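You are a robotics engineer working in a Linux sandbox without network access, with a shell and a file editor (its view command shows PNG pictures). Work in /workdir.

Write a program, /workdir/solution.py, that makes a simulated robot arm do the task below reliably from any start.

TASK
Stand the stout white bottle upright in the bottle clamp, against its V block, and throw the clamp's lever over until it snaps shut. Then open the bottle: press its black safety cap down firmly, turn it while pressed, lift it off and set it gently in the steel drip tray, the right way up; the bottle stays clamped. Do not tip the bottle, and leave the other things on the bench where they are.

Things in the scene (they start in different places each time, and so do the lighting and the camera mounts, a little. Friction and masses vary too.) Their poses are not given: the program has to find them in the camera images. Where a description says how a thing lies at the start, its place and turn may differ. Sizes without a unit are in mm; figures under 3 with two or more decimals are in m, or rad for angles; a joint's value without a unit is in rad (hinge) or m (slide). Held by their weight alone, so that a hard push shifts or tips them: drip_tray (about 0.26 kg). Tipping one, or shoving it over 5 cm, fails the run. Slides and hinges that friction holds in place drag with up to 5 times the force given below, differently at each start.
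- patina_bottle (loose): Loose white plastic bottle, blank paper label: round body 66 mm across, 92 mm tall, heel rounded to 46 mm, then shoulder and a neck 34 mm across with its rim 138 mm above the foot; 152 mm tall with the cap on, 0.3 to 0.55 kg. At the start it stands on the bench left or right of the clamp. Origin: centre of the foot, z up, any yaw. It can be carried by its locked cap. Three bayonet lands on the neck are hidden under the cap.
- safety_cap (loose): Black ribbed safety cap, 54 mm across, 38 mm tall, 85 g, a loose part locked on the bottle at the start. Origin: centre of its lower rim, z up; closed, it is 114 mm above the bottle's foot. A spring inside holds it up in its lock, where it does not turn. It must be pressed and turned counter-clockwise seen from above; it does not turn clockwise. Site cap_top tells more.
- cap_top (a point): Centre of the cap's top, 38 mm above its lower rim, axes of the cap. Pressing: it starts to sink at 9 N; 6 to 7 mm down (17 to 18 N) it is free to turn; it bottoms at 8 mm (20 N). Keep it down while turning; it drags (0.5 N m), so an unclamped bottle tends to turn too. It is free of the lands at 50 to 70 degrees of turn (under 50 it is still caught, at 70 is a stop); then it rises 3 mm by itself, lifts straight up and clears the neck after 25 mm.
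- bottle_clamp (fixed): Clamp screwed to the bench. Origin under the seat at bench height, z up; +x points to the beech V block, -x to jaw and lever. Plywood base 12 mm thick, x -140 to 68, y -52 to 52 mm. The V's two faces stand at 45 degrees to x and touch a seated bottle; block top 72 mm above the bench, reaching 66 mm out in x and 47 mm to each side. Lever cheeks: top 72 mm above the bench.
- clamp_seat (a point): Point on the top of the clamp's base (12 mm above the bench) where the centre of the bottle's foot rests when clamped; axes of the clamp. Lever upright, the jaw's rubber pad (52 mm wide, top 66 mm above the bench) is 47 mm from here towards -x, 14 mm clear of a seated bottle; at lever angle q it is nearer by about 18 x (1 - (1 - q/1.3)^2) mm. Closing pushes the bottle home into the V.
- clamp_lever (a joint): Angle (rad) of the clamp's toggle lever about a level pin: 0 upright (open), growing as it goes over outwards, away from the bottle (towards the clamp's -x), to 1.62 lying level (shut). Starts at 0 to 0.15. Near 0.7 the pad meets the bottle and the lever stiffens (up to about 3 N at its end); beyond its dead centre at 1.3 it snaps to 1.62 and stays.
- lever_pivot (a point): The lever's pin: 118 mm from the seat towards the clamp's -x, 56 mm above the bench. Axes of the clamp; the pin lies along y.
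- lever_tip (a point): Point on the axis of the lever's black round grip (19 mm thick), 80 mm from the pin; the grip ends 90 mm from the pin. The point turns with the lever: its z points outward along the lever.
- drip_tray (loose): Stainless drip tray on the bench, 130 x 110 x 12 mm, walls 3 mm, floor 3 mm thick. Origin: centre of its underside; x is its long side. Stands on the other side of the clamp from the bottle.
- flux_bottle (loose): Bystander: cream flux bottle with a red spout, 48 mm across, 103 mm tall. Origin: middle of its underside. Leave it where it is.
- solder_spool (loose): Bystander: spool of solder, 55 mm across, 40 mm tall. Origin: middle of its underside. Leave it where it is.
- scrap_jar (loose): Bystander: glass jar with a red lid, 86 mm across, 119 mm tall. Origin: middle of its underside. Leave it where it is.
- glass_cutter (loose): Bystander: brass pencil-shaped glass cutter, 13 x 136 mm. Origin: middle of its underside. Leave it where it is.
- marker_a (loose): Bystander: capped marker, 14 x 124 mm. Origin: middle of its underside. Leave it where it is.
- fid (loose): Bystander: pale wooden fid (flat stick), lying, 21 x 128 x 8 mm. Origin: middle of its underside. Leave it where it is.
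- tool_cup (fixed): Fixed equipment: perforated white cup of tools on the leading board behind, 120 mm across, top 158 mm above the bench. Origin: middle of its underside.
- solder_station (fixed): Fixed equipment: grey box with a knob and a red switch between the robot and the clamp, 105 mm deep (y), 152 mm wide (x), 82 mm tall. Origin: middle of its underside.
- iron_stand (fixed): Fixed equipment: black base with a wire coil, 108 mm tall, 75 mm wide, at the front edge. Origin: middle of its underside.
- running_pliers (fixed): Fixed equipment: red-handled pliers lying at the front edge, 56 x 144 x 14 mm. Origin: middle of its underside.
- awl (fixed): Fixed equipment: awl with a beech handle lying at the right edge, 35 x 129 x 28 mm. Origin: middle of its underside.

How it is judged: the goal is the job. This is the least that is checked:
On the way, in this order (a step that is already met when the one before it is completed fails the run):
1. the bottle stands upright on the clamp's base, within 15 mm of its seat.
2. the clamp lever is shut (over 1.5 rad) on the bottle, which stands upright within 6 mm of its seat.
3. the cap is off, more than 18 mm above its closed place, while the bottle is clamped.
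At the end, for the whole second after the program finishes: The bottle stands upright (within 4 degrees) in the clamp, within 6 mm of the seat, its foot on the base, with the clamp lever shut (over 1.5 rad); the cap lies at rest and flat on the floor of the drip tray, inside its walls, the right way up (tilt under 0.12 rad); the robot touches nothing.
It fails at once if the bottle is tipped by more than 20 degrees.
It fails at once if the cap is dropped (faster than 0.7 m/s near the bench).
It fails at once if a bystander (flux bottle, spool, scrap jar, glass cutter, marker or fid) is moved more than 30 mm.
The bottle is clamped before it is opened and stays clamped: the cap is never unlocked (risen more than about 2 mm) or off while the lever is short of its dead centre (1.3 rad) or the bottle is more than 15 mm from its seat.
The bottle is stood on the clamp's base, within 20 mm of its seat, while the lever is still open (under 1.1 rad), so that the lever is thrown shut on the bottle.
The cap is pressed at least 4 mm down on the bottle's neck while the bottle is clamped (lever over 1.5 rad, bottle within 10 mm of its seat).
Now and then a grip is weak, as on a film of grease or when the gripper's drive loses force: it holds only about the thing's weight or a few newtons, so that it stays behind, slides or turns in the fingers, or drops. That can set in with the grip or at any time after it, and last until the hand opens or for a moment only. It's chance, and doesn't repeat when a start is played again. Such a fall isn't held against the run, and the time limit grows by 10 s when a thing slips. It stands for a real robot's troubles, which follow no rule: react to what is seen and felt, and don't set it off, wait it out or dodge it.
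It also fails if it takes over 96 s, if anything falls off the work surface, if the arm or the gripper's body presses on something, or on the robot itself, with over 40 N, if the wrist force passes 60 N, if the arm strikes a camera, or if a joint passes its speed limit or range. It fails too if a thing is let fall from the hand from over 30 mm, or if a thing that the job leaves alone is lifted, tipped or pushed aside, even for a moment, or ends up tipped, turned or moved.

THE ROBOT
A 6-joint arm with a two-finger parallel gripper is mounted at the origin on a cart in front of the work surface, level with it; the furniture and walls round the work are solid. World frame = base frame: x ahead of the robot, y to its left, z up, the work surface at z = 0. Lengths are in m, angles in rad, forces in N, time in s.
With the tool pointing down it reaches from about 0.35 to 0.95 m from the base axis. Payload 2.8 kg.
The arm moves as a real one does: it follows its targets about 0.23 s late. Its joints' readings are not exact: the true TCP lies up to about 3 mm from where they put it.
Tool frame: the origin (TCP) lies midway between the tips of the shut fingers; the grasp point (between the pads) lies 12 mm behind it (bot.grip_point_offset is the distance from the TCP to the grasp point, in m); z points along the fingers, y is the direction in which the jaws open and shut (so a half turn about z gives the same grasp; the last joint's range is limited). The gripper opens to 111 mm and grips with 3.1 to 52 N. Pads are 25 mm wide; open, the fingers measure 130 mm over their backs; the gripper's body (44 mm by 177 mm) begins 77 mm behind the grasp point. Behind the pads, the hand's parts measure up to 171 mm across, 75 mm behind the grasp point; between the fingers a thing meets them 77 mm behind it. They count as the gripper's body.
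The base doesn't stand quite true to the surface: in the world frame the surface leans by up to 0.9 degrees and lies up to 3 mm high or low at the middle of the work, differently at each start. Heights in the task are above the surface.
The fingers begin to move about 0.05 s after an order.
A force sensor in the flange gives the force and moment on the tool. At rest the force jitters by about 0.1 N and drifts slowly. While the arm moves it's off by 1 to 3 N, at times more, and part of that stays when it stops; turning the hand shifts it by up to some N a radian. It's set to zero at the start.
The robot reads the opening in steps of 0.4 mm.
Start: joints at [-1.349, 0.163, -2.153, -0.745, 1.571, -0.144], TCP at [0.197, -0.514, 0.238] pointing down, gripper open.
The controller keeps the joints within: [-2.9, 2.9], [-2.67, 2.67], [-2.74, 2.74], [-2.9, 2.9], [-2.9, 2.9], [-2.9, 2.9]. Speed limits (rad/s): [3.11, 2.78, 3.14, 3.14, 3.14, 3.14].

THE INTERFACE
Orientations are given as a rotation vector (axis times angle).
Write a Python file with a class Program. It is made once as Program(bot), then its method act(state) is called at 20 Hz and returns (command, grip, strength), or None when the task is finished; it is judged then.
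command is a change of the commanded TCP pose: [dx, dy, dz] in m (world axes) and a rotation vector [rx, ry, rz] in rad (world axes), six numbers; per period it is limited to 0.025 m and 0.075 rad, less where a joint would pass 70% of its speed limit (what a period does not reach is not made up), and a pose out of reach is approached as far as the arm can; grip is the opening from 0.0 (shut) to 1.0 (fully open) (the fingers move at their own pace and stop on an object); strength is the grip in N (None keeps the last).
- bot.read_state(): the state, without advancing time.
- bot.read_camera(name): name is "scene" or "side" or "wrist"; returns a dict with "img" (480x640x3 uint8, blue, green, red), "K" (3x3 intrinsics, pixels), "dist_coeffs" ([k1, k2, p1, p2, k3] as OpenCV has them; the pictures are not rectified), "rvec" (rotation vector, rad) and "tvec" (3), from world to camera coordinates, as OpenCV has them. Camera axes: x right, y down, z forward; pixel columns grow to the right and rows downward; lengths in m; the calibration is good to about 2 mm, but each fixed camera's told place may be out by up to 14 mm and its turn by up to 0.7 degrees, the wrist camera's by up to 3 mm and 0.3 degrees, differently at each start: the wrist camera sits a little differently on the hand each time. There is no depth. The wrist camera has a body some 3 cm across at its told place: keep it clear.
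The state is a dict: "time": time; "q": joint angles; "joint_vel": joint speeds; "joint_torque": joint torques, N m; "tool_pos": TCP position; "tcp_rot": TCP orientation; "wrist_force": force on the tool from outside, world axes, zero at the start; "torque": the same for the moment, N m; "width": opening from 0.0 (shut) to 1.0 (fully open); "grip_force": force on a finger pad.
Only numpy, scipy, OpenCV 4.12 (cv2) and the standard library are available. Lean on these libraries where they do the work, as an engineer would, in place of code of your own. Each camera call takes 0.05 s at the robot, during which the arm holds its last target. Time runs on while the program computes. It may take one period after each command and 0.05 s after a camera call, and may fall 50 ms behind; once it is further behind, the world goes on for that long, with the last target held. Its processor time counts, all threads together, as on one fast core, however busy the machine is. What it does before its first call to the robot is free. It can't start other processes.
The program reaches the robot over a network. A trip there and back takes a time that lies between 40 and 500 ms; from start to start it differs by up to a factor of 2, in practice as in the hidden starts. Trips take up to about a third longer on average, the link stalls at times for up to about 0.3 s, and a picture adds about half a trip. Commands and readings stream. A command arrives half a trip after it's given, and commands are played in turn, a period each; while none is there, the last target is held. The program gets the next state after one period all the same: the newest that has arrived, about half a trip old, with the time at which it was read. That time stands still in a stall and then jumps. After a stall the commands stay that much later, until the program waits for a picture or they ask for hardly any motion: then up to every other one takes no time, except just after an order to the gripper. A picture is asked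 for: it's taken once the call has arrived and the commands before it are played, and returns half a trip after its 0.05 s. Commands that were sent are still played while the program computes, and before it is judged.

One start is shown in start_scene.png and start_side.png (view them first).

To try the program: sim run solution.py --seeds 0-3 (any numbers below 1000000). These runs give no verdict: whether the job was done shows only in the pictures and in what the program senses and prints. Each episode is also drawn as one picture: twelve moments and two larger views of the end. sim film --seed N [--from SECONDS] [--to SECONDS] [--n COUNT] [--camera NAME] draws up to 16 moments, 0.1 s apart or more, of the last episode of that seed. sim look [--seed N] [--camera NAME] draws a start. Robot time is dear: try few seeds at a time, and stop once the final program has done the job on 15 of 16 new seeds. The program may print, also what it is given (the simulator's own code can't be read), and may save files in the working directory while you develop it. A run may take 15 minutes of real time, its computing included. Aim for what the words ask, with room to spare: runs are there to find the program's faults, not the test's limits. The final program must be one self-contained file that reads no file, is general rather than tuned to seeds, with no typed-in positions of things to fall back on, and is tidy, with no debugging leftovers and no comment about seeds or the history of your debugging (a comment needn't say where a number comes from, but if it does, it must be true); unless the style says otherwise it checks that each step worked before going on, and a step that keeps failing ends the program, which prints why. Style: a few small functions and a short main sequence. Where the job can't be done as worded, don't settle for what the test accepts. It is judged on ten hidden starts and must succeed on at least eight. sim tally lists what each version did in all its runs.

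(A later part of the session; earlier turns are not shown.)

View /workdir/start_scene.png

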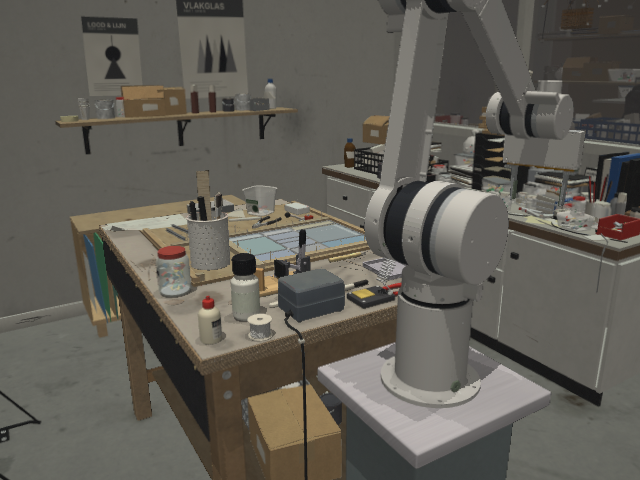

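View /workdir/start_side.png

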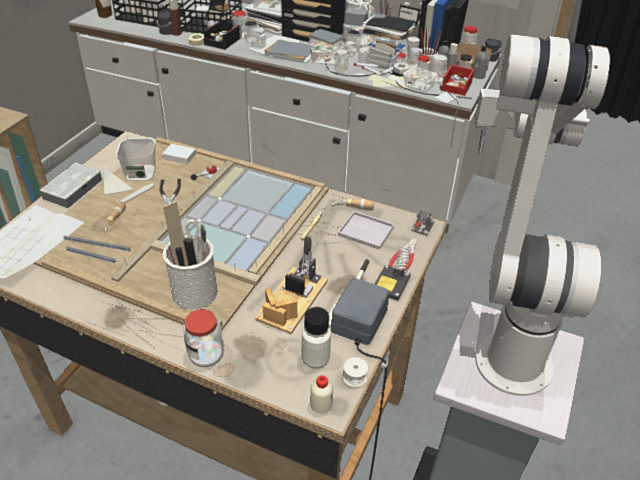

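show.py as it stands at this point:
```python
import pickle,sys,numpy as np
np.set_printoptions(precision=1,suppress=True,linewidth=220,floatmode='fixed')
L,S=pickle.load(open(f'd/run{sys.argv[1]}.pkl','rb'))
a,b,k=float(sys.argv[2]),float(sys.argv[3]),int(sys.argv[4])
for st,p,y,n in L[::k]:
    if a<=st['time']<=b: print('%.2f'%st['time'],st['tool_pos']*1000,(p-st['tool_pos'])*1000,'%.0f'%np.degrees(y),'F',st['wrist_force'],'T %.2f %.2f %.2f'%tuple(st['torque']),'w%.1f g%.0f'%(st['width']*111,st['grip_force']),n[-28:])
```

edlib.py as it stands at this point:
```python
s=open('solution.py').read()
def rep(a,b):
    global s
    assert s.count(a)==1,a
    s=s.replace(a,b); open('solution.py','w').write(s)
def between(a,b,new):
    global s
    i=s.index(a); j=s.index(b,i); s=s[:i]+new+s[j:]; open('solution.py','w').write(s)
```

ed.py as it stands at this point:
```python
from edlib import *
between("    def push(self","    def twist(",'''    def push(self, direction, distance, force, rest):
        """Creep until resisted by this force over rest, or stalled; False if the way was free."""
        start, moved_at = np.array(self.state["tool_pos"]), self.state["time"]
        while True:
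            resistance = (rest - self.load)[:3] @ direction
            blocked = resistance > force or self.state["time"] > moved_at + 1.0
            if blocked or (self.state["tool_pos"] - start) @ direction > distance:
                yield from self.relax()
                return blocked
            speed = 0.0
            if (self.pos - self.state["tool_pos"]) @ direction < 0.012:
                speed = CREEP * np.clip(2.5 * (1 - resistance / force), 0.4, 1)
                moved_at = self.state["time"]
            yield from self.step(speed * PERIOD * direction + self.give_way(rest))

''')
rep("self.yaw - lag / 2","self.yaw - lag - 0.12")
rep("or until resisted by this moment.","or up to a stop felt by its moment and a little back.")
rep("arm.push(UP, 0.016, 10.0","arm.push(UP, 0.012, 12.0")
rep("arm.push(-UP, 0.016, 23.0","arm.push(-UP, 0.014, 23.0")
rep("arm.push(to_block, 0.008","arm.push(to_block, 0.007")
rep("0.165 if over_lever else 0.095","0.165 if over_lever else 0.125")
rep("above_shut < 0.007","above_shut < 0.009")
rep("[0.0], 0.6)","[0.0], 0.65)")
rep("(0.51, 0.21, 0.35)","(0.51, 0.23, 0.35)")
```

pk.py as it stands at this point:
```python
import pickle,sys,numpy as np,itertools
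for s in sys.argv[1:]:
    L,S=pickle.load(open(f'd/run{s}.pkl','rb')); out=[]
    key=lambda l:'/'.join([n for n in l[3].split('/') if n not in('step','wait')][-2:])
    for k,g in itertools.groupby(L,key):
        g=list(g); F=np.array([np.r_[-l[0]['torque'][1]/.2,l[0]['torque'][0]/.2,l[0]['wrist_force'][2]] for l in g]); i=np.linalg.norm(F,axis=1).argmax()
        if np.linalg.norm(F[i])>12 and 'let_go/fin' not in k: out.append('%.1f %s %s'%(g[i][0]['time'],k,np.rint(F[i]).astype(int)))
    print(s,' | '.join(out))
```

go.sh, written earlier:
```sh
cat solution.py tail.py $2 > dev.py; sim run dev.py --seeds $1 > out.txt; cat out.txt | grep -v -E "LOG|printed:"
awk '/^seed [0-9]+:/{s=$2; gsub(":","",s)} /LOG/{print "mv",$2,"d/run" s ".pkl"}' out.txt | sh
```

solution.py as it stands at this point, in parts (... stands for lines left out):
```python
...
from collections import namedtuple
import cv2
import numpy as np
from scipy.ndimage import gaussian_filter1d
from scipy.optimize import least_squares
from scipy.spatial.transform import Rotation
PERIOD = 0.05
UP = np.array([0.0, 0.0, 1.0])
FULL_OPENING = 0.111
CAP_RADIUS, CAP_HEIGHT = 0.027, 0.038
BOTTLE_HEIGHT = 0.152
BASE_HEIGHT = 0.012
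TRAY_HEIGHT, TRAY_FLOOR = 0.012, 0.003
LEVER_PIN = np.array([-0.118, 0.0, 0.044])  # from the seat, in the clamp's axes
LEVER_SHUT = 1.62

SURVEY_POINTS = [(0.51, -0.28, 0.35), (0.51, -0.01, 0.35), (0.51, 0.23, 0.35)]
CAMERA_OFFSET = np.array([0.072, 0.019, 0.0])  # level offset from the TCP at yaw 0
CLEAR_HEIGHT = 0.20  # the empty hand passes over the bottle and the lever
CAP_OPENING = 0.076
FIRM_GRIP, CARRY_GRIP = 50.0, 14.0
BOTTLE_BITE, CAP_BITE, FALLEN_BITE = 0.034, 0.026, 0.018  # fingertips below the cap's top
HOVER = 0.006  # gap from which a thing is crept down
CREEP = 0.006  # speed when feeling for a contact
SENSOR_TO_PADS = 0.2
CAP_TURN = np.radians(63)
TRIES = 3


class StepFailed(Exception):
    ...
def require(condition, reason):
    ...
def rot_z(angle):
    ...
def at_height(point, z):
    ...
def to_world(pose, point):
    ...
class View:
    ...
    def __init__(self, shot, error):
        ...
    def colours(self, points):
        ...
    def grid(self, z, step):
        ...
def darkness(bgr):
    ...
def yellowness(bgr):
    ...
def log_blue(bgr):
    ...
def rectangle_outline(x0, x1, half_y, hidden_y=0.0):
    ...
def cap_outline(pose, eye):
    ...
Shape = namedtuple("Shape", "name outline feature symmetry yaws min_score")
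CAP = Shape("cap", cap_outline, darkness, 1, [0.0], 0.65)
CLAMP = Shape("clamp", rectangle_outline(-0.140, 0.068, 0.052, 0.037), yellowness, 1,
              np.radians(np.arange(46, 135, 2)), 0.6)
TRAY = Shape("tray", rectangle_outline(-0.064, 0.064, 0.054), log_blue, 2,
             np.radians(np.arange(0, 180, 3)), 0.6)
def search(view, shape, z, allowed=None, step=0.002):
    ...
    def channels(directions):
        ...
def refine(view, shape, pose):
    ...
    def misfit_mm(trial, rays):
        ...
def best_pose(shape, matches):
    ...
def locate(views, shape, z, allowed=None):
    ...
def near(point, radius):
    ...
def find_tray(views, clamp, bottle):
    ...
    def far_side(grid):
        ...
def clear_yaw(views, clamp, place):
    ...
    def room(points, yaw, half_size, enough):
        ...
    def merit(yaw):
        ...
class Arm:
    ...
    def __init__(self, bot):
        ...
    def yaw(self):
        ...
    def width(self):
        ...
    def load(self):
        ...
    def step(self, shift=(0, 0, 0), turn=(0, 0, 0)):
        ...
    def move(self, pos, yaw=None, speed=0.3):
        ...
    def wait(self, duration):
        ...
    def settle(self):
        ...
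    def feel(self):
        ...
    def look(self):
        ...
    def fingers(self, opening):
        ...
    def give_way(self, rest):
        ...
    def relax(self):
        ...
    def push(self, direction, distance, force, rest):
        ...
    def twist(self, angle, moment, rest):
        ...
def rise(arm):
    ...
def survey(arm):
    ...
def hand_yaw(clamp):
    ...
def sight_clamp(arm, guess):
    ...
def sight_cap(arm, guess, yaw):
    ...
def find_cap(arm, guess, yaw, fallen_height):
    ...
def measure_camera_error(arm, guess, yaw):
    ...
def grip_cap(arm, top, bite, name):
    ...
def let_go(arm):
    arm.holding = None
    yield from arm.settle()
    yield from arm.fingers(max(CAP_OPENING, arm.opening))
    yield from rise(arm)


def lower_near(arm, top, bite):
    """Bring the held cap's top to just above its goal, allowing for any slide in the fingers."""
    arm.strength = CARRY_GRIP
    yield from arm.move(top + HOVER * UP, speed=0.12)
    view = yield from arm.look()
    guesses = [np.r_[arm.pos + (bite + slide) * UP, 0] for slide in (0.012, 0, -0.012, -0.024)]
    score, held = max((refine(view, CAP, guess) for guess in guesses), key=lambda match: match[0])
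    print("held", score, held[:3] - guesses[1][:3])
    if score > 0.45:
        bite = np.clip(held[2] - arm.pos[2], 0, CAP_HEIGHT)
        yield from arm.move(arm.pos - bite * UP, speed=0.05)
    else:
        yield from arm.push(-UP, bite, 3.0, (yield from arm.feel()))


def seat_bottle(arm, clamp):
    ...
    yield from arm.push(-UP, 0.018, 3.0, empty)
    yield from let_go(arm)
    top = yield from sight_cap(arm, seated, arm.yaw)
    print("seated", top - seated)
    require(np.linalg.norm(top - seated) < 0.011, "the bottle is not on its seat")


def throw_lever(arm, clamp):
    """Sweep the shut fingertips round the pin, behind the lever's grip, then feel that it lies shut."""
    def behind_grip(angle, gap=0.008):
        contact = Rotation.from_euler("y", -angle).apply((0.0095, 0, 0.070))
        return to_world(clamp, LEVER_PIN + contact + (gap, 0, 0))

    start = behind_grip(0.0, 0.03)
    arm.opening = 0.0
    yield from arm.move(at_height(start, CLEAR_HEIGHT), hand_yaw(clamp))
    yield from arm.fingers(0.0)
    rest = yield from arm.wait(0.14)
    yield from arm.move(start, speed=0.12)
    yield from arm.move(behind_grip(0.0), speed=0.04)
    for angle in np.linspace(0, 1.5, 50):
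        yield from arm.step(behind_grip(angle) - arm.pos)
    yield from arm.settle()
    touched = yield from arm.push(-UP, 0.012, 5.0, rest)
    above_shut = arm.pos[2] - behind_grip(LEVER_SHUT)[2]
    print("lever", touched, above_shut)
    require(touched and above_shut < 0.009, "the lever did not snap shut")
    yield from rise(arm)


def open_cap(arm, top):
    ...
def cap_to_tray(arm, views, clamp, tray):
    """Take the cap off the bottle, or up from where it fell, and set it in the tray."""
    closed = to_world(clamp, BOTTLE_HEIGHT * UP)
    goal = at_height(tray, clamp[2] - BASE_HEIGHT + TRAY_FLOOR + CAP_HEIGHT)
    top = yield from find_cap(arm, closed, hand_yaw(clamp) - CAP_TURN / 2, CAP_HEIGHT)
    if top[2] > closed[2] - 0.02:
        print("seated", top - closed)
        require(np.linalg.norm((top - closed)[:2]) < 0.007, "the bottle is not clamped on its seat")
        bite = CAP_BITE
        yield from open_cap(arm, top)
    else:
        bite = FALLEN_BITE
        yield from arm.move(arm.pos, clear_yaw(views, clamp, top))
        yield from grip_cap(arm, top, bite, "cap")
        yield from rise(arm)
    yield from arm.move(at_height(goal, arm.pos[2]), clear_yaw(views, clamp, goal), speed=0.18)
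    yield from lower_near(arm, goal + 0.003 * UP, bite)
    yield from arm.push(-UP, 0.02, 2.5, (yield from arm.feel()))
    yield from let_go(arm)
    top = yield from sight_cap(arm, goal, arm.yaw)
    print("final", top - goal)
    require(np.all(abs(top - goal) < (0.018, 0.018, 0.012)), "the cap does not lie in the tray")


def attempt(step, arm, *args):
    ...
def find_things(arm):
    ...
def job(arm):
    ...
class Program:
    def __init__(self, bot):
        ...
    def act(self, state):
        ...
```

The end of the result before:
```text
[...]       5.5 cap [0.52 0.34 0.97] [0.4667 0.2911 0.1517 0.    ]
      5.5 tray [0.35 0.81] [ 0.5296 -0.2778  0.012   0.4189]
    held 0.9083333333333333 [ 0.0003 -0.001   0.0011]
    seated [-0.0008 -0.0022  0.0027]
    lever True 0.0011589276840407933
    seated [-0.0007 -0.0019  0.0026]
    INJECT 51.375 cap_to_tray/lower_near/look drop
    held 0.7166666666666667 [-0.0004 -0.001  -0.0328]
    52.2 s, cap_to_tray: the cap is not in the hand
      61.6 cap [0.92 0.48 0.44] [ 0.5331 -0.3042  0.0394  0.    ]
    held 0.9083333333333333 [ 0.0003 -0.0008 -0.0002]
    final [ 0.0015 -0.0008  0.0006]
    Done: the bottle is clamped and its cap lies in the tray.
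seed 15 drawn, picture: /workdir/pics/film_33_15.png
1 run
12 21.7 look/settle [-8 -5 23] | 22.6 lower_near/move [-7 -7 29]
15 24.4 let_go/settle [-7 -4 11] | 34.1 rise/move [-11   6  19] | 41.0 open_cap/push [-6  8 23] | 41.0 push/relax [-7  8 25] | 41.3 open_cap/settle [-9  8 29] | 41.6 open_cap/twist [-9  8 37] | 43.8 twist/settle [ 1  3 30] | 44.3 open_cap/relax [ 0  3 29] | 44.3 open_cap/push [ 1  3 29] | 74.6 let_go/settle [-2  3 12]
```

```bash
cd /workdir; python3 show.py 12 16.3 23 2; sim film --seed 12 --from 19.3 --to 22.9 --n 12 --camera wrist
```

```text
16.34 [ 464.9 -180.0  121.2] [-0.2  0.7 -1.0] -9 F [ 1.0 -1.1  0.9] T 0.09 0.02 -0.05 w75.8 g0 e/grip_cap/fingers/wait/step
16.44 [ 464.8 -180.0  121.0] [-0.1  0.7 -0.8] -9 F [ 0.8 -1.4  0.7] T 0.08 0.01 -0.04 w75.8 g0 e/grip_cap/fingers/wait/step
16.52 [ 464.8 -179.9  121.0] [-0.1  0.7 -0.7] -9 F [ 0.7 -1.3  0.5] T 0.07 0.02 -0.04 w71.0 g0 e/grip_cap/fingers/wait/step
16.63 [ 464.8 -179.9  121.0] [-0.1  0.7 -0.7] -9 F [ 0.7 -1.3  0.6] T 0.08 0.01 -0.06 w58.7 g0 e/grip_cap/fingers/wait/step
16.73 [ 464.8 -179.9  121.0] [-0.1  0.6 -0.7] -9 F [ 0.9 -0.7  1.7] T 0.25 -0.00 -0.04 w53.9 g50 e/grip_cap/fingers/wait/step
16.83 [ 464.8 -179.9  121.0] [-0.1  0.6 -0.7] -9 F [ 1.0 -0.8  1.9] T 0.23 -0.01 -0.05 w53.9 g50 e/grip_cap/fingers/wait/step
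16.93 [ 464.8 -180.0  121.0] [-0.0  0.7  2.7] -9 F [ 1.5 -2.3  0.9] T -0.15 -0.05 -0.04 w53.9 g12 ttempt/seat_bottle/move/step
17.03 [ 464.8 -180.0  121.0] [-0.1  0.7 12.3] -9 F [ 1.5 -2.3  0.7] T -0.14 -0.05 -0.05 w53.9 g11 ttempt/seat_bottle/move/step
17.14 [ 464.8 -179.9  121.0] [-0.0  0.7 26.7] -9 F [ 1.3 -2.3  0.5] T -0.14 -0.05 -0.05 w53.9 g11 ttempt/seat_bottle/move/step
17.23 [ 464.7 -179.9  121.1] [ 0.0  0.6 44.7] -9 F [ 2.1 -2.2  0.1] T -0.22 -0.13 -0.03 w53.9 g11 ttempt/seat_bottle/move/step
17.33 [ 461.5 -178.1  122.3] [ 3.2 -1.2 63.9] -9 F [ 0.4 -1.9 -1.9] T -0.38 -0.01 0.01 w53.9 g11 ttempt/seat_bottle/move/step
17.43 [ 459.4 -176.8  131.0] [ 5.3 -2.5 77.0] -9 F [-0.5 -0.7 -5.0] T 0.26 0.01 -0.04 w53.5 g50 ttempt/seat_bottle/move/step
17.54 [ 460.2 -177.3  147.4] [ 4.5 -2.0 82.3] -9 F [ 0.8 -1.5 -5.1] T 0.04 0.00 -0.07 w53.5 g50 ttempt/seat_bottle/move/step
17.64 [ 460.9 -177.7  165.5] [ 3.8 -1.6 84.6] -9 F [-0.6 -2.1 -5.3] T 0.07 -0.02 -0.05 w53.5 g50 ttempt/seat_bottle/move/step
17.73 [ 461.5 -178.0  184.0] [ 3.3 -1.3 84.2] -9 F [-0.5 -2.6 -6.5] T -0.01 -0.00 -0.00 w53.5 g50 ttempt/seat_bottle/move/step
17.84 [ 462.1 -178.4  207.0] [ 2.7 -0.9 75.7] -9 F [-1.9 -2.0 -6.0] T 0.03 -0.03 -0.01 w53.5 g50 ttempt/seat_bottle/move/step
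17.93 [ 462.4 -178.5  224.5] [ 2.3 -0.7 67.6] -9 F [-0.5 -1.6 -2.5] T 0.03 -0.01 -0.02 w53.5 g50 ttempt/seat_bottle/move/step
18.04 [ 462.7 -178.7  247.5] [ 2.0 -0.6 48.2] -9 F [-0.1 -0.9 -3.8] T 0.02 -0.02 -0.02 w53.5 g50 ttempt/seat_bottle/move/step
18.14 [ 462.8 -178.7  264.2] [ 3.4  3.0 31.4] -9 F [ 1.4 -2.6 -4.9] T 0.02 0.05 -0.05 w53.5 g50 ttempt/seat_bottle/move/step
18.23 [ 462.7 -178.7  276.2] [ 7.2 12.8 19.4] -9 F [ 1.7 -1.0 -3.3] T 0.02 0.03 -0.05 w53.5 g50 ttempt/seat_bottle/move/step
18.33 [ 462.7 -178.7  284.7] [13.2 27.7 10.9] -9 F [ 1.1 -0.9 -4.1] T 0.04 0.06 -0.04 w53.5 g50 ttempt/seat_bottle/move/step
18.44 [ 463.4 -178.9  290.0] [20.0 47.0  5.6] -9 F [-0.1 -2.0 -4.4] T -0.11 0.06 -0.03 w53.5 g50 ttempt/seat_bottle/move/step
18.54 [ 466.1 -174.0  292.4] [26.0 64.2  3.2] -9 F [-0.6 -2.7 -3.9] T -0.03 0.03 -0.03 w53.5 g50 ttempt/seat_bottle/move/step
18.63 [ 470.8 -163.4  293.7] [30.8 77.6  1.9] -9 F [-0.0 -2.7 -4.3] T -0.01 0.06 -0.05 w53.5 g50 ttempt/seat_bottle/move/step
18.73 [ 477.4 -147.3  295.5] [33.8 86.4  0.1] -9 F [-0.4 -1.5 -3.5] T 0.03 -0.00 -0.02 w53.5 g50 ttempt/seat_bottle/move/step
18.83 [ 485.1 -128.3  298.1] [35.8 91.9 -2.5] -9 F [ 0.8 -0.0 -3.7] T 0.02 0.02 -0.02 w53.5 g50 ttempt/seat_bottle/move/step
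18.92 [ 492.4 -110.5  299.8] [37.7 97.4 -4.1] -9 F [ 0.1 -2.3 -2.4] T 0.06 0.04 -0.04 w53.5 g50 ttempt/seat_bottle/move/step
19.04 [503.8 -81.5 299.9] [34.4 89.1 -4.2] -9 F [ 0.6 -1.4 -4.6] T 0.03 0.05 -0.04 w53.5 g50 ttempt/seat_bottle/move/step
19.14 [513.3 -57.5 299.6] [31.7 82.2 -3.9] -9 F [-0.2  0.1 -4.8] T 0.04 0.06 -0.06 w53.5 g50 ttempt/seat_bottle/move/step
19.24 [522.5 -33.9 299.5] [27.4 71.2 -3.9] -9 F [ 0.3 -0.6 -4.5] T 0.10 0.01 -0.03 w53.5 g50 ttempt/seat_bottle/move/step
19.33 [530.5 -13.6 299.5] [22.1 57.7 -3.9] -9 F [ 2.1  0.9 -3.2] T 0.11 0.01 -0.04 w53.5 g50 ttempt/seat_bottle/move/step
19.43 [538.2   6.1 299.5] [14.7 38.8 -4.7] -9 F [ 0.9 -1.1 -3.5] T 0.15 -0.03 -0.02 w53.5 g50 _bottle/lower_near/move/step
19.53 [544.5  22.3 299.4] [  8.4  22.7 -10.7] -9 F [-0.7 -1.1 -4.4] T 0.17 -0.04 -0.01 w53.5 g50 _bottle/lower_near/move/step
19.62 [548.1  32.2 298.6] [  4.8  12.7 -20.9] -9 F [ 0.5 -0.5 -4.7] T 0.17 0.02 -0.03 w53.9 g14 _bottle/lower_near/move/step
19.73 [550.7  39.9 296.3] [  2.3   5.0 -33.1] -9 F [ 1.4 -1.1 -3.7] T 0.14 -0.03 -0.05 w53.9 g14 _bottle/lower_near/move/step
19.84 [551.7  42.6 292.7] [  1.3   2.4 -46.2] -9 F [-0.2 -0.9 -5.2] T 0.11 0.26 -0.03 w53.9 g14 _bottle/lower_near/move/step
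19.94 [555.8  43.2 289.1] [ -2.8   1.7 -60.4] -9 F [ 0.8 -1.4 -2.8] T 0.07 -0.19 -0.00 w53.9 g14 _bottle/lower_near/move/step
20.04 [555.2  43.7 276.4] [ -2.3   1.3 -65.2] -9 F [ 0.7  0.9 -2.5] T 0.05 0.03 -0.03 w53.9 g14 _bottle/lower_near/move/step
20.14 [555.5  43.8 261.8] [ -2.5   1.1 -66.3] -9 F [ 0.2 -1.1 -2.4] T 0.07 -0.00 -0.03 w53.9 g14 _bottle/lower_near/move/step
20.24 [555.7  43.9 245.4] [ -2.8   1.1 -62.8] -9 F [ 2.6 -2.4 -3.2] T 0.06 0.01 -0.04 w53.9 g14 _bottle/lower_near/move/step
20.33 [555.8  43.9 229.6] [ -2.8   1.1 -55.7] -9 F [ 0.9 -1.7 -3.3] T 0.06 0.03 -0.06 w53.9 g14 _bottle/lower_near/move/step
20.44 [555.7  43.9 211.3] [ -2.8   1.1 -40.7] -9 F [ 1.6 -1.4 -3.3] T 0.06 0.02 -0.03 w53.9 g14 _bottle/lower_near/move/step
20.54 [555.5  43.9 196.3] [ -2.5   1.1 -25.7] -9 F [ 0.7 -0.9 -4.3] T 0.05 0.01 -0.02 w53.9 g14 r_near/look/settle/wait/step
20.63 [555.3  43.8 185.4] [ -2.3   1.1 -14.8] -9 F [-4.3 -5.4  9.0] T -0.47 0.85 -0.02 w53.9 g14 r_near/look/settle/wait/step
20.72 [557.1  43.7 180.9] [ -4.2   1.3 -10.2] -9 F [-5.0 -5.3 15.7] T -0.63 1.16 -0.03 w53.9 g14 r_near/look/settle/wait/step
20.82 [557.8  43.6 177.9] [-4.8  1.3 -7.2] -9 F [-6.0 -6.4 19.0] T -0.81 1.36 -0.04 w53.9 g14 r_near/look/settle/wait/step
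20.93 [558.3  43.6 177.4] [-5.4  1.4 -6.7] -9 F [-7.0 -5.6 21.2] T -1.00 1.44 -0.04 w53.9 g14 r_near/look/settle/wait/step
21.04 [558.6  43.6 177.3] [-5.7  1.4 -6.7] -9 F [-7.3 -6.4 22.2] T -1.05 1.52 -0.05 w53.9 g14 r_near/look/settle/wait/step
21.14 [558.7  43.5 177.3] [-5.8  1.4 -6.7] -9 F [-7.7 -6.9 22.5] T -1.05 1.58 -0.06 w53.9 g14 r_near/look/settle/wait/step
21.24 [558.8  43.5 177.3] [-5.8  1.4 -6.6] -9 F [-7.0 -6.8 22.2] T -1.06 1.51 -0.05 w53.9 g14 r_near/look/settle/wait/step
21.34 [558.8  43.5 177.3] [-5.8  1.4 -6.6] -9 F [-7.3 -6.7 22.6] T -1.06 1.51 -0.06 w53.9 g14 r_near/look/settle/wait/step
21.44 [558.8  43.5 177.3] [-5.8  1.4 -6.6] -9 F [-7.3 -6.8 22.6] T -1.07 1.50 -0.06 w53.9 g14 r_near/look/settle/wait/step
21.52 [558.8  43.5 177.3] [-5.8  1.4 -6.6] -9 F [-7.2 -6.9 22.6] T -1.07 1.51 -0.05 w53.9 g14 r_near/look/settle/wait/step
21.64 [558.8  43.5 177.3] [-5.8  1.4 -6.6] -9 F [-7.0 -6.8 22.8] T -1.05 1.51 -0.06 w53.9 g14 r_near/look/settle/wait/step
21.73 [558.8  43.5 177.3] [-5.8  1.4 -6.6] -9 F [-7.1 -6.9 22.8] T -1.06 1.52 -0.07 w53.9 g14 r_near/look/settle/wait/step
21.84 [558.8  43.5 177.3] [-5.9  1.4 -7.1] -9 F [-7.1 -6.8 22.8] T -1.08 1.51 -0.05 w53.9 g14 _bottle/lower_near/move/step
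22.25 [558.8  43.5 177.3] [ -5.8   1.4 -10.1] -9 F [-7.3 -6.7 22.6] T -1.06 1.52 -0.07 w53.9 g14 _bottle/lower_near/move/step
22.35 [558.8  43.5 177.3] [ -5.9   1.4 -15.5] -9 F [-7.1 -6.8 23.0] T -1.07 1.52 -0.05 w53.9 g14 _bottle/lower_near/move/step
22.45 [559.0  43.5 177.3] [ -6.1   1.4 -22.1] -9 F [-6.4 -6.6 21.7] T -0.99 1.45 -0.08 w53.9 g14 _bottle/lower_near/move/step
22.55 [559.8  43.1 176.5] [ -6.8   1.8 -28.4] -9 F [-7.2 -9.0 28.3] T -1.36 1.49 -0.11 w53.9 g14 _bottle/lower_near/move/step
22.64 [560.5  43.1 174.1] [ -7.5   1.9 -32.6] -9 F [-7.1 -7.9 28.5] T -1.41 1.39 -0.09 w53.9 g14 _bottle/lower_near/move/step
picture: /workdir/pics/part_1_12.png
```

View /workdir/pics/part_1_12.png

View /workdir/pics/film_32_12.png

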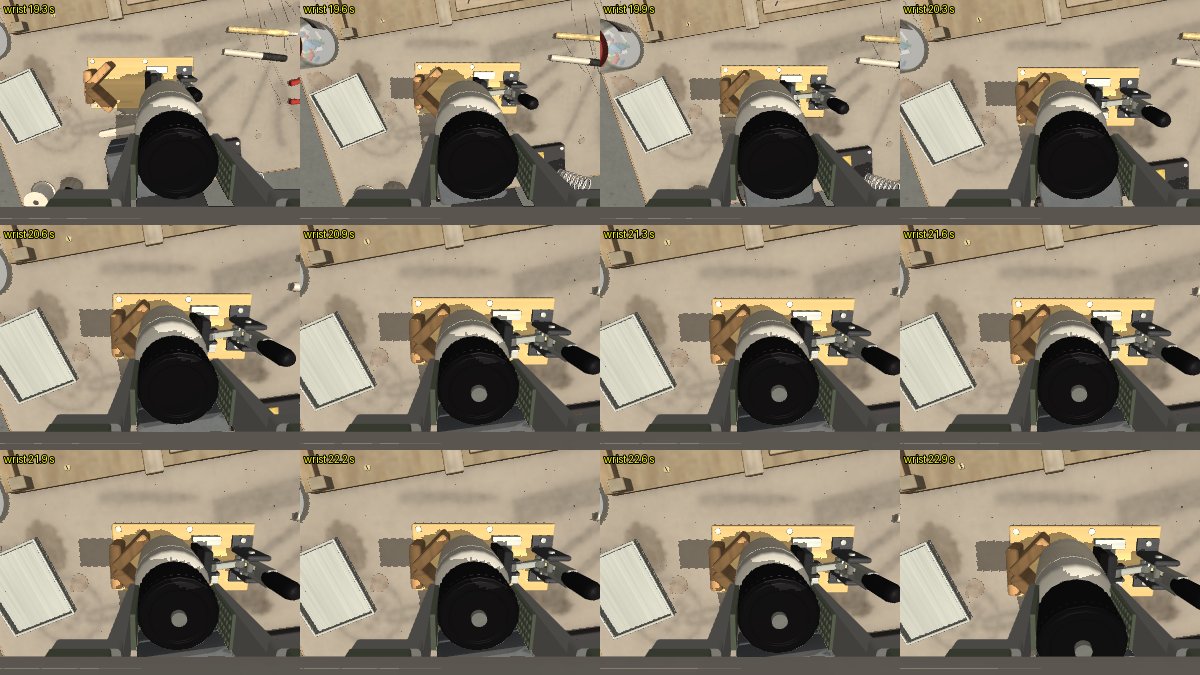

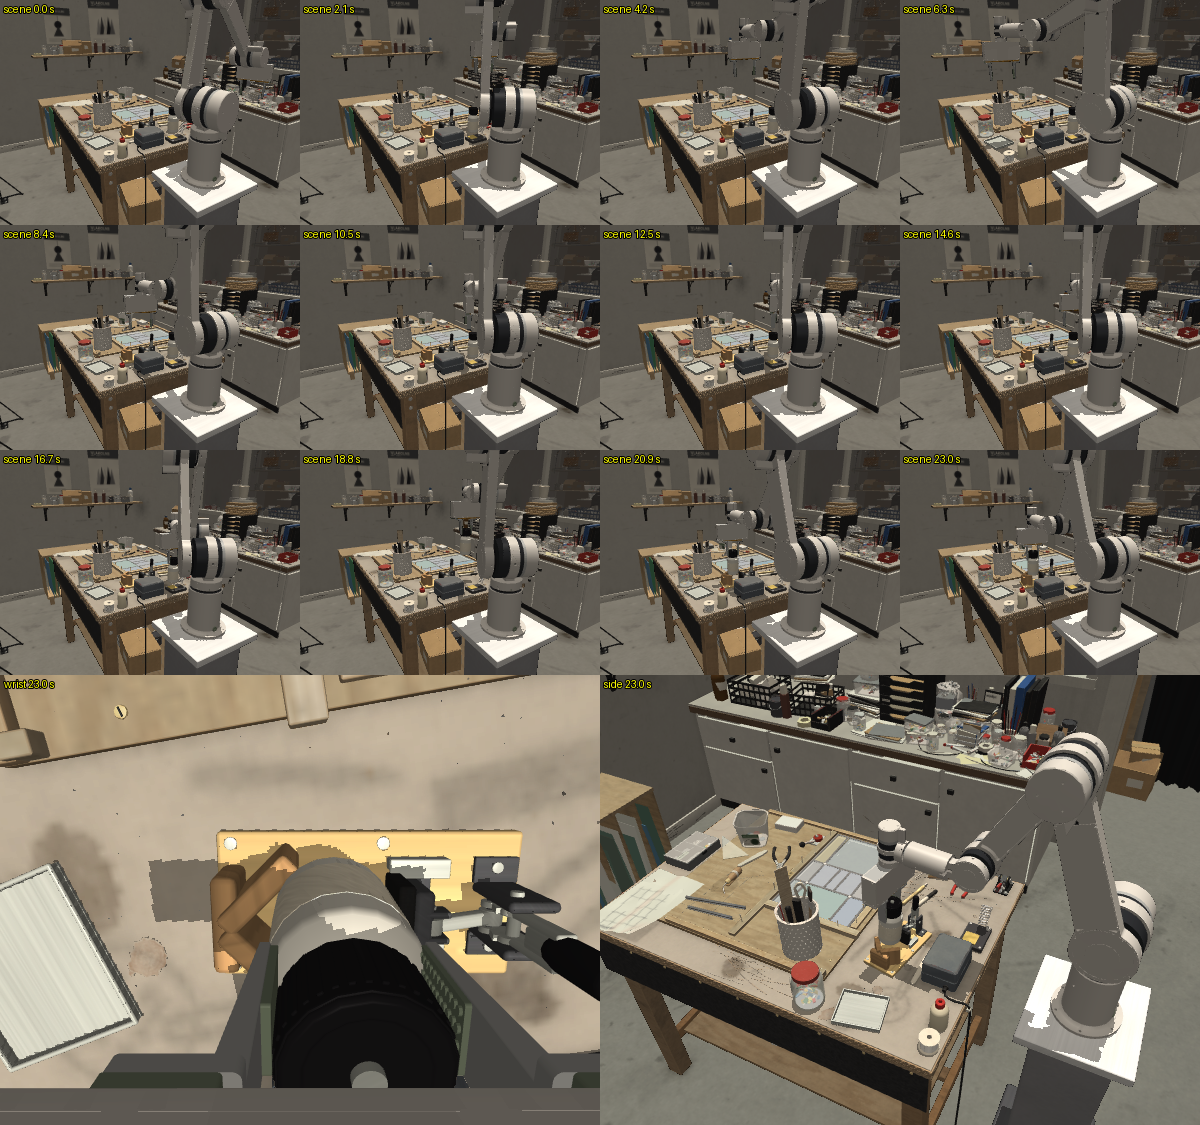

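```bash
cd /workdir; cat > ed.py <<'E'
from edlib import *
between("def lower_near","def throw_lever",'''def sight_slide(arm, bite):
    """How far the held cap is from where it was gripped, or None if it cannot be made out."""
    view = yield from arm.look()
    gripped = arm.state["tool_pos"] + bite * UP
    matches = [refine(view, CAP, np.r_[gripped + dz * UP, 0]) for dz in (0.012, 0, -0.012, -0.024)]
    score, held = max(matches, key=lambda match: match[0])
    print("held", score, held[:3] - gripped)
    return held[:3] - gripped if score > 0.45 else None


def lower_the_rest(arm, bite):
    """Bring the held cap's top down to where the fingertips are now, allowing for any slide."""
    slide = yield from sight_slide(arm, bite)
    if slide is None:
        yield from arm.push(-UP, bite, 3.0, (yield from arm.feel()))
    else:
        yield from arm.move(arm.pos - np.clip(bite + slide[2], 0, CAP_HEIGHT) * UP, speed=0.04)


def put_back(arm, way_back, empty, reason):
    """Stand the bottle where it was picked up and give up this try."""
    for point in way_back:
        yield from arm.move(point, speed=0.14)
    yield from arm.settle()
    yield from arm.push(-UP, TRIAL_LIFT + 0.003, 3.0, empty)
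    raise StepFailed(reason)


def carry_into_clamp(arm, top, clamp):
    """Hang the bottle just above the base between jaw and V block; returns the empty hand's load."""
    entry = to_world(clamp, (-0.006, 0, BOTTLE_HEIGHT))
    over_lever = (entry - top) @ rot_z(clamp[3])[:, 0] > 0.05
    height = entry[2] - BOTTLE_BITE + (0.165 if over_lever else 0.125)
    way = [top + (TRIAL_LIFT - BOTTLE_BITE) * UP, at_height(top, height), at_height(entry, height)]

    empty = yield from grip_cap(arm, top, BOTTLE_BITE, "bottle")
    yield from arm.move(way[0], speed=0.03)
    slide = yield from sight_slide(arm, BOTTLE_BITE)
    weak = arm.state["grip_force"] < FIRM_GRIP / 2
    if weak or slide is None or np.any(abs(slide) > (0.003, 0.003, 0.007)):
        yield from put_back(arm, [], empty, "the bottle slips in the fingers")

    for point in way[1:]:
        yield from arm.move(point, speed=0.18)
    arm.strength = LOWERING_GRIP
    yield from arm.move(entry + HOVER * UP, speed=0.11)
    if ((yield from arm.feel()) - empty)[2] > 4.0:
        yield from put_back(arm, way[::-1], empty, "the bottle caught on the clamp")
    yield from lower_the_rest(arm, BOTTLE_BITE)
    return empty


def seat_bottle(arm, clamp):
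    """Carry the bottle under the hand into the clamp, slide it to the V block and stand it there."""
    top = yield from find_cap(arm, at_height(arm.pos, BOTTLE_HEIGHT), hand_yaw(clamp), BOTTLE_HEIGHT)
    empty = yield from carry_into_clamp(arm, top, clamp)
    hanging = yield from arm.feel()
    arm.strength = FIRM_GRIP
    if hanging[2] > empty[2] - 1.5:  # it has slid down onto the base already
        yield from arm.move(arm.pos + 0.01 * UP)
        hanging = yield from arm.feel()
    yield from arm.push(rot_z(clamp[3])[:, 0], 0.008, 1.0, hanging)
    yield from arm.push(-UP, 0.018, 3.0, empty)
    yield from let_go(arm)
    seated = to_world(clamp, BOTTLE_HEIGHT * UP)
    top = yield from sight_cap(arm, seated, arm.yaw)
    print("seated", top - seated)
    require(np.linalg.norm(top - seated) < 0.011, "the bottle is not on its seat")


''')
rep('''    yield from lower_near(arm, goal + 0.003 * UP, bite)
''','''    arm.strength = LOWERING_GRIP
    yield from arm.move(goal + 1.5 * HOVER * UP, speed=0.12)
    yield from lower_the_rest(arm, bite)
''')
rep("HOVER = 0.006","TRIAL_LIFT = 0.014\nHOVER = 0.006")
t=open('solution.py').read().replace('CARRY_GRIP','LIGHT_GRIP').replace('LOWERING_GRIP','LIGHT_GRIP').replace("50.0, 14.0","50.0, 14.0  # the light grip slides before the wrist is overloaded")
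open('solution.py','w').write(t)
E
python3 ed.py
F=' (cap|clamp) \[[0-9. ]{2,4}\] '
sh go.sh 12 i1.py | grep -vE "$F"; sh go.sh 16-19 | grep -vE "$F"; python3 pk.py 12 16 17 18 19
```

```text
seed 12: ran (74.62 s, 1.28 s of it while the program computed)
  peaks (forces smoothed over 0.04 s; joint_speed as a share of its limit): {'wrist_N': 42.85, 'joint_speed': 0.54}
      5.8 cap [0.87 0.52 0.42] [ 0.4625 -0.1768  0.1513  0.    ]
      5.8 tray [0.55 0.78] [0.5339 0.2638 0.012  0.2094]
    held 0.9 [-0.0001 -0.0006 -0.    ]
    held 0.925 [-0.0004 -0.0005 -0.0003]
    seated [-0.001  -0.0003  0.0008]
    lever True 0.0024753698091889847
    seated [-0.0011 -0.0001  0.0012]
    INJECT 42.0667 open_cap/push 30
    INJECT 47.9083 open_cap/relax 63
    50.1 s, cap_to_tray: the cap is still locked
    seated [-0.0025 -0.0004 -0.0031]
    held 0.9333333333333333 [-0.0004 -0.0007  0.004 ]
    final [ 0.0019  0.0003 -0.0016]
    Done: the bottle is clamped and its cap lies in the tray.
seed 12 drawn, picture: /workdir/pics/film_34_12.png
1 run
seed 16: ran (60.92 s, 1.23 s of it while the program computed)
  peaks (forces smoothed over 0.04 s; joint_speed as a share of its limit): {'wrist_N': 34.54, 'joint_speed': 0.6}
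      5.5 cap [0.79 0.42 0.32] [ 0.4388 -0.336   0.1546  0.    ]
      5.5 tray [0.94 0.83] [0.5164 0.2018 0.012  0.3142]
    held 0.9333333333333333 [-0.0003 -0.0003 -0.0005]
    held 0.9 [-0.0002 -0.0001 -0.0003]
    seated [-0.0001  0.0018  0.0012]
    lever True 0.002808646471964882
    seated [-0.0003  0.0017  0.0012]
    held 0.9416666666666667 [-0.0007 -0.0002 -0.0004]
    final [ 0.0009 -0.0005  0.    ]
    Done: the bottle is clamped and its cap lies in the tray.
seed 17: ran (62.88 s, 1.09 s of it while the program computed)
  peaks (forces smoothed over 0.04 s; joint_speed as a share of its limit): {'wrist_N': 43.14, 'joint_speed': 0.44}
      5.6 cap [0.42 0.33 0.98] [0.5077 0.2654 0.156  0.    ]
      5.6 tray [0.46 0.82] [ 0.4916 -0.3178  0.012   0.2618]
    held 0.975 [ 0.      0.0001 -0.0004]
    held 0.9833333333333333 [-0.0002  0.     -0.0006]
    seated [-0.0019 -0.002   0.0025]
    lever True 0.0006561385915370282
    seated [-0.002  -0.0017  0.0021]
    held 0.9666666666666667 [-0.0011  0.0002 -0.0005]
    final [ 0.0011 -0.0024 -0.004 ]
    Done: the bottle is clamped and its cap lies in the tray.
seed 18: ran (78.62 s, 1.28 s of it while the program computed)
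  peaks (forces smoothed over 0.04 s; joint_speed as a share of its limit): {'wrist_N': 39.04, 'joint_speed': 0.44}
      5.9 cap [0.33 0.41 0.98] [0.491  0.1954 0.1528 0.    ]
      5.9 tray [0.39 0.76] [ 0.5077 -0.2878  0.012   0.3665]
    held 0.975 [ 0.0017 -0.0004 -0.0021]
    28.4 s, seat_bottle: the bottle caught on the clamp
    held 0.975 [-0.0005 -0.     -0.0004]
    held 0.9833333333333333 [-0.0008 -0.0001 -0.0007]
    seated [-0.0036 -0.0012  0.0014]
    lever True 0.0009788991100495997
    seated [-0.0026  0.0003  0.0012]
    held 0.9833333333333333 [-0.001  -0.0001 -0.0005]
    final [ 0.0005 -0.0016 -0.0007]
    Done: the bottle is clamped and its cap lies in the tray.
seed 19: ran (62.15 s, 1.14 s of it while the program computed)
  peaks (forces smoothed over 0.04 s; joint_speed as a share of its limit): {'wrist_N': 38.45, 'joint_speed': 0.44}
      5.9 cap [0.37 0.47 1.  ] [0.5832 0.228  0.1542 0.    ]
      5.9 tray [0.67 0.85] [ 0.5015 -0.2818  0.012   0.1571]
    held 0.9666666666666667 [-0.0006  0.     -0.0004]
    held 0.9666666666666667 [-0.0009 -0.     -0.0007]
    seated [-0.0029 -0.0021  0.0011]
    lever True 0.0019178850520301244
    seated [-0.0025 -0.0005  0.0011]
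    held 0.9833333333333333 [-0.0005  0.      0.0062]
    final [ 0.0023 -0.0026 -0.003 ]
    Done: the bottle is clamped and its cap lies in the tray.
seed 16 drawn, picture: /workdir/pics/film_38_16.png
seed 17 drawn, picture: /workdir/pics/film_38_17.png
seed 18 drawn, picture: /workdir/pics/film_38_18.png
seed 19 drawn, picture: /workdir/pics/film_38_19.png
4 run
12 27.4 let_go/settle [-7  0 11] | 37.6 rise/move [-25  11  36] | 44.6 open_cap/push [-6  2 23] | 44.6 push/relax [-7  2 25] | 44.8 open_cap/settle [-10   1  29] | 45.2 open_cap/twist [-13   1  40] | 47.4 twist/settle [-1  3 23] | 47.9 open_cap/relax [-1  3 22] | 48.0 open_cap/push [-1  3 23] | 50.0 push/relax [ 13   5 -13] | 50.2 let_go/settle [ 13   4 -18] | 56.7 open_cap/push [-7  3 23] | 56.7 push/relax [-8  3 24] | 56.9 open_cap/settle [-10   4  28] | 57.3 open_cap/twist [-11   4  38] | 58.9 twist/move [-5  9 33] | 59.3 twist/settle [-4  8 33] | 59.9 open_cap/relax [-3  0 32] | 60.0 open_cap/push [-3  0 32] | 70.8 let_go/settle [-4 -3 15]
16 27.4 let_go/settle [-4  0 11] | 36.6 rise/move [-14   7  21] | 43.3 open_cap/push [-6  2 22] | 43.3 push/relax [-7  2 24] | 43.5 open_cap/settle [-8  2 26] | 43.8 open_cap/twist [-9  2 33] | 46.2 twist/settle [ 0  3 29] | 46.7 open_cap/relax [ 0  3 28] | 46.8 open_cap/push [ 0  3 28]
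17 25.7 let_go/settle [-10  -6  12] | 35.5 rise/move [-14   4  22] | 42.3 open_cap/push [-8  6 24] | 42.4 push/relax [-8  6 26] | 42.6 open_cap/settle [-12   6  32] | 42.9 open_cap/twist [-14   5  42] | 45.1 twist/settle [-2  4 25] | 45.6 open_cap/relax [-2  5 24] | 46.1 open_cap/push [-2  6 26] | 58.9 let_go/settle [-3  5 20]
18 21.8 feel/settle [-6 -2 23] | 21.9 carry_into_clamp/feel [-6 -2 23] | 22.1 put_back/move [-6 -2 23] | 42.8 let_go/settle [-10  -5  10] | 52.7 rise/move [-14   7  22] | 59.5 open_cap/push [-8  3 22] | 59.5 push/relax [-8  3 24] | 59.8 open_cap/settle [-11   3  29] | 60.2 open_cap/twist [-12   3  39] | 62.3 twist/settle [ 0 -1 30] | 62.9 open_cap/relax [ 0 -1 29] | 62.9 open_cap/push [ 0 -1 29]
19 26.3 let_go/settle [-11  -5  10] | 36.0 rise/move [-14   4  20] | 43.0 open_cap/push [-7  0 22] | 43.0 push/relax [-8  0 24] | 43.2 open_cap/settle [-10   0  27] | 43.6 open_cap/twist [-13   0  37] | 45.9 twist/settle [ 0 -1 28] | 46.3 open_cap/relax [ 0 -1 27] | 46.4 open_cap/push [ 0 -1 27] | 58.3 let_go/settle [-3  3 16]
```

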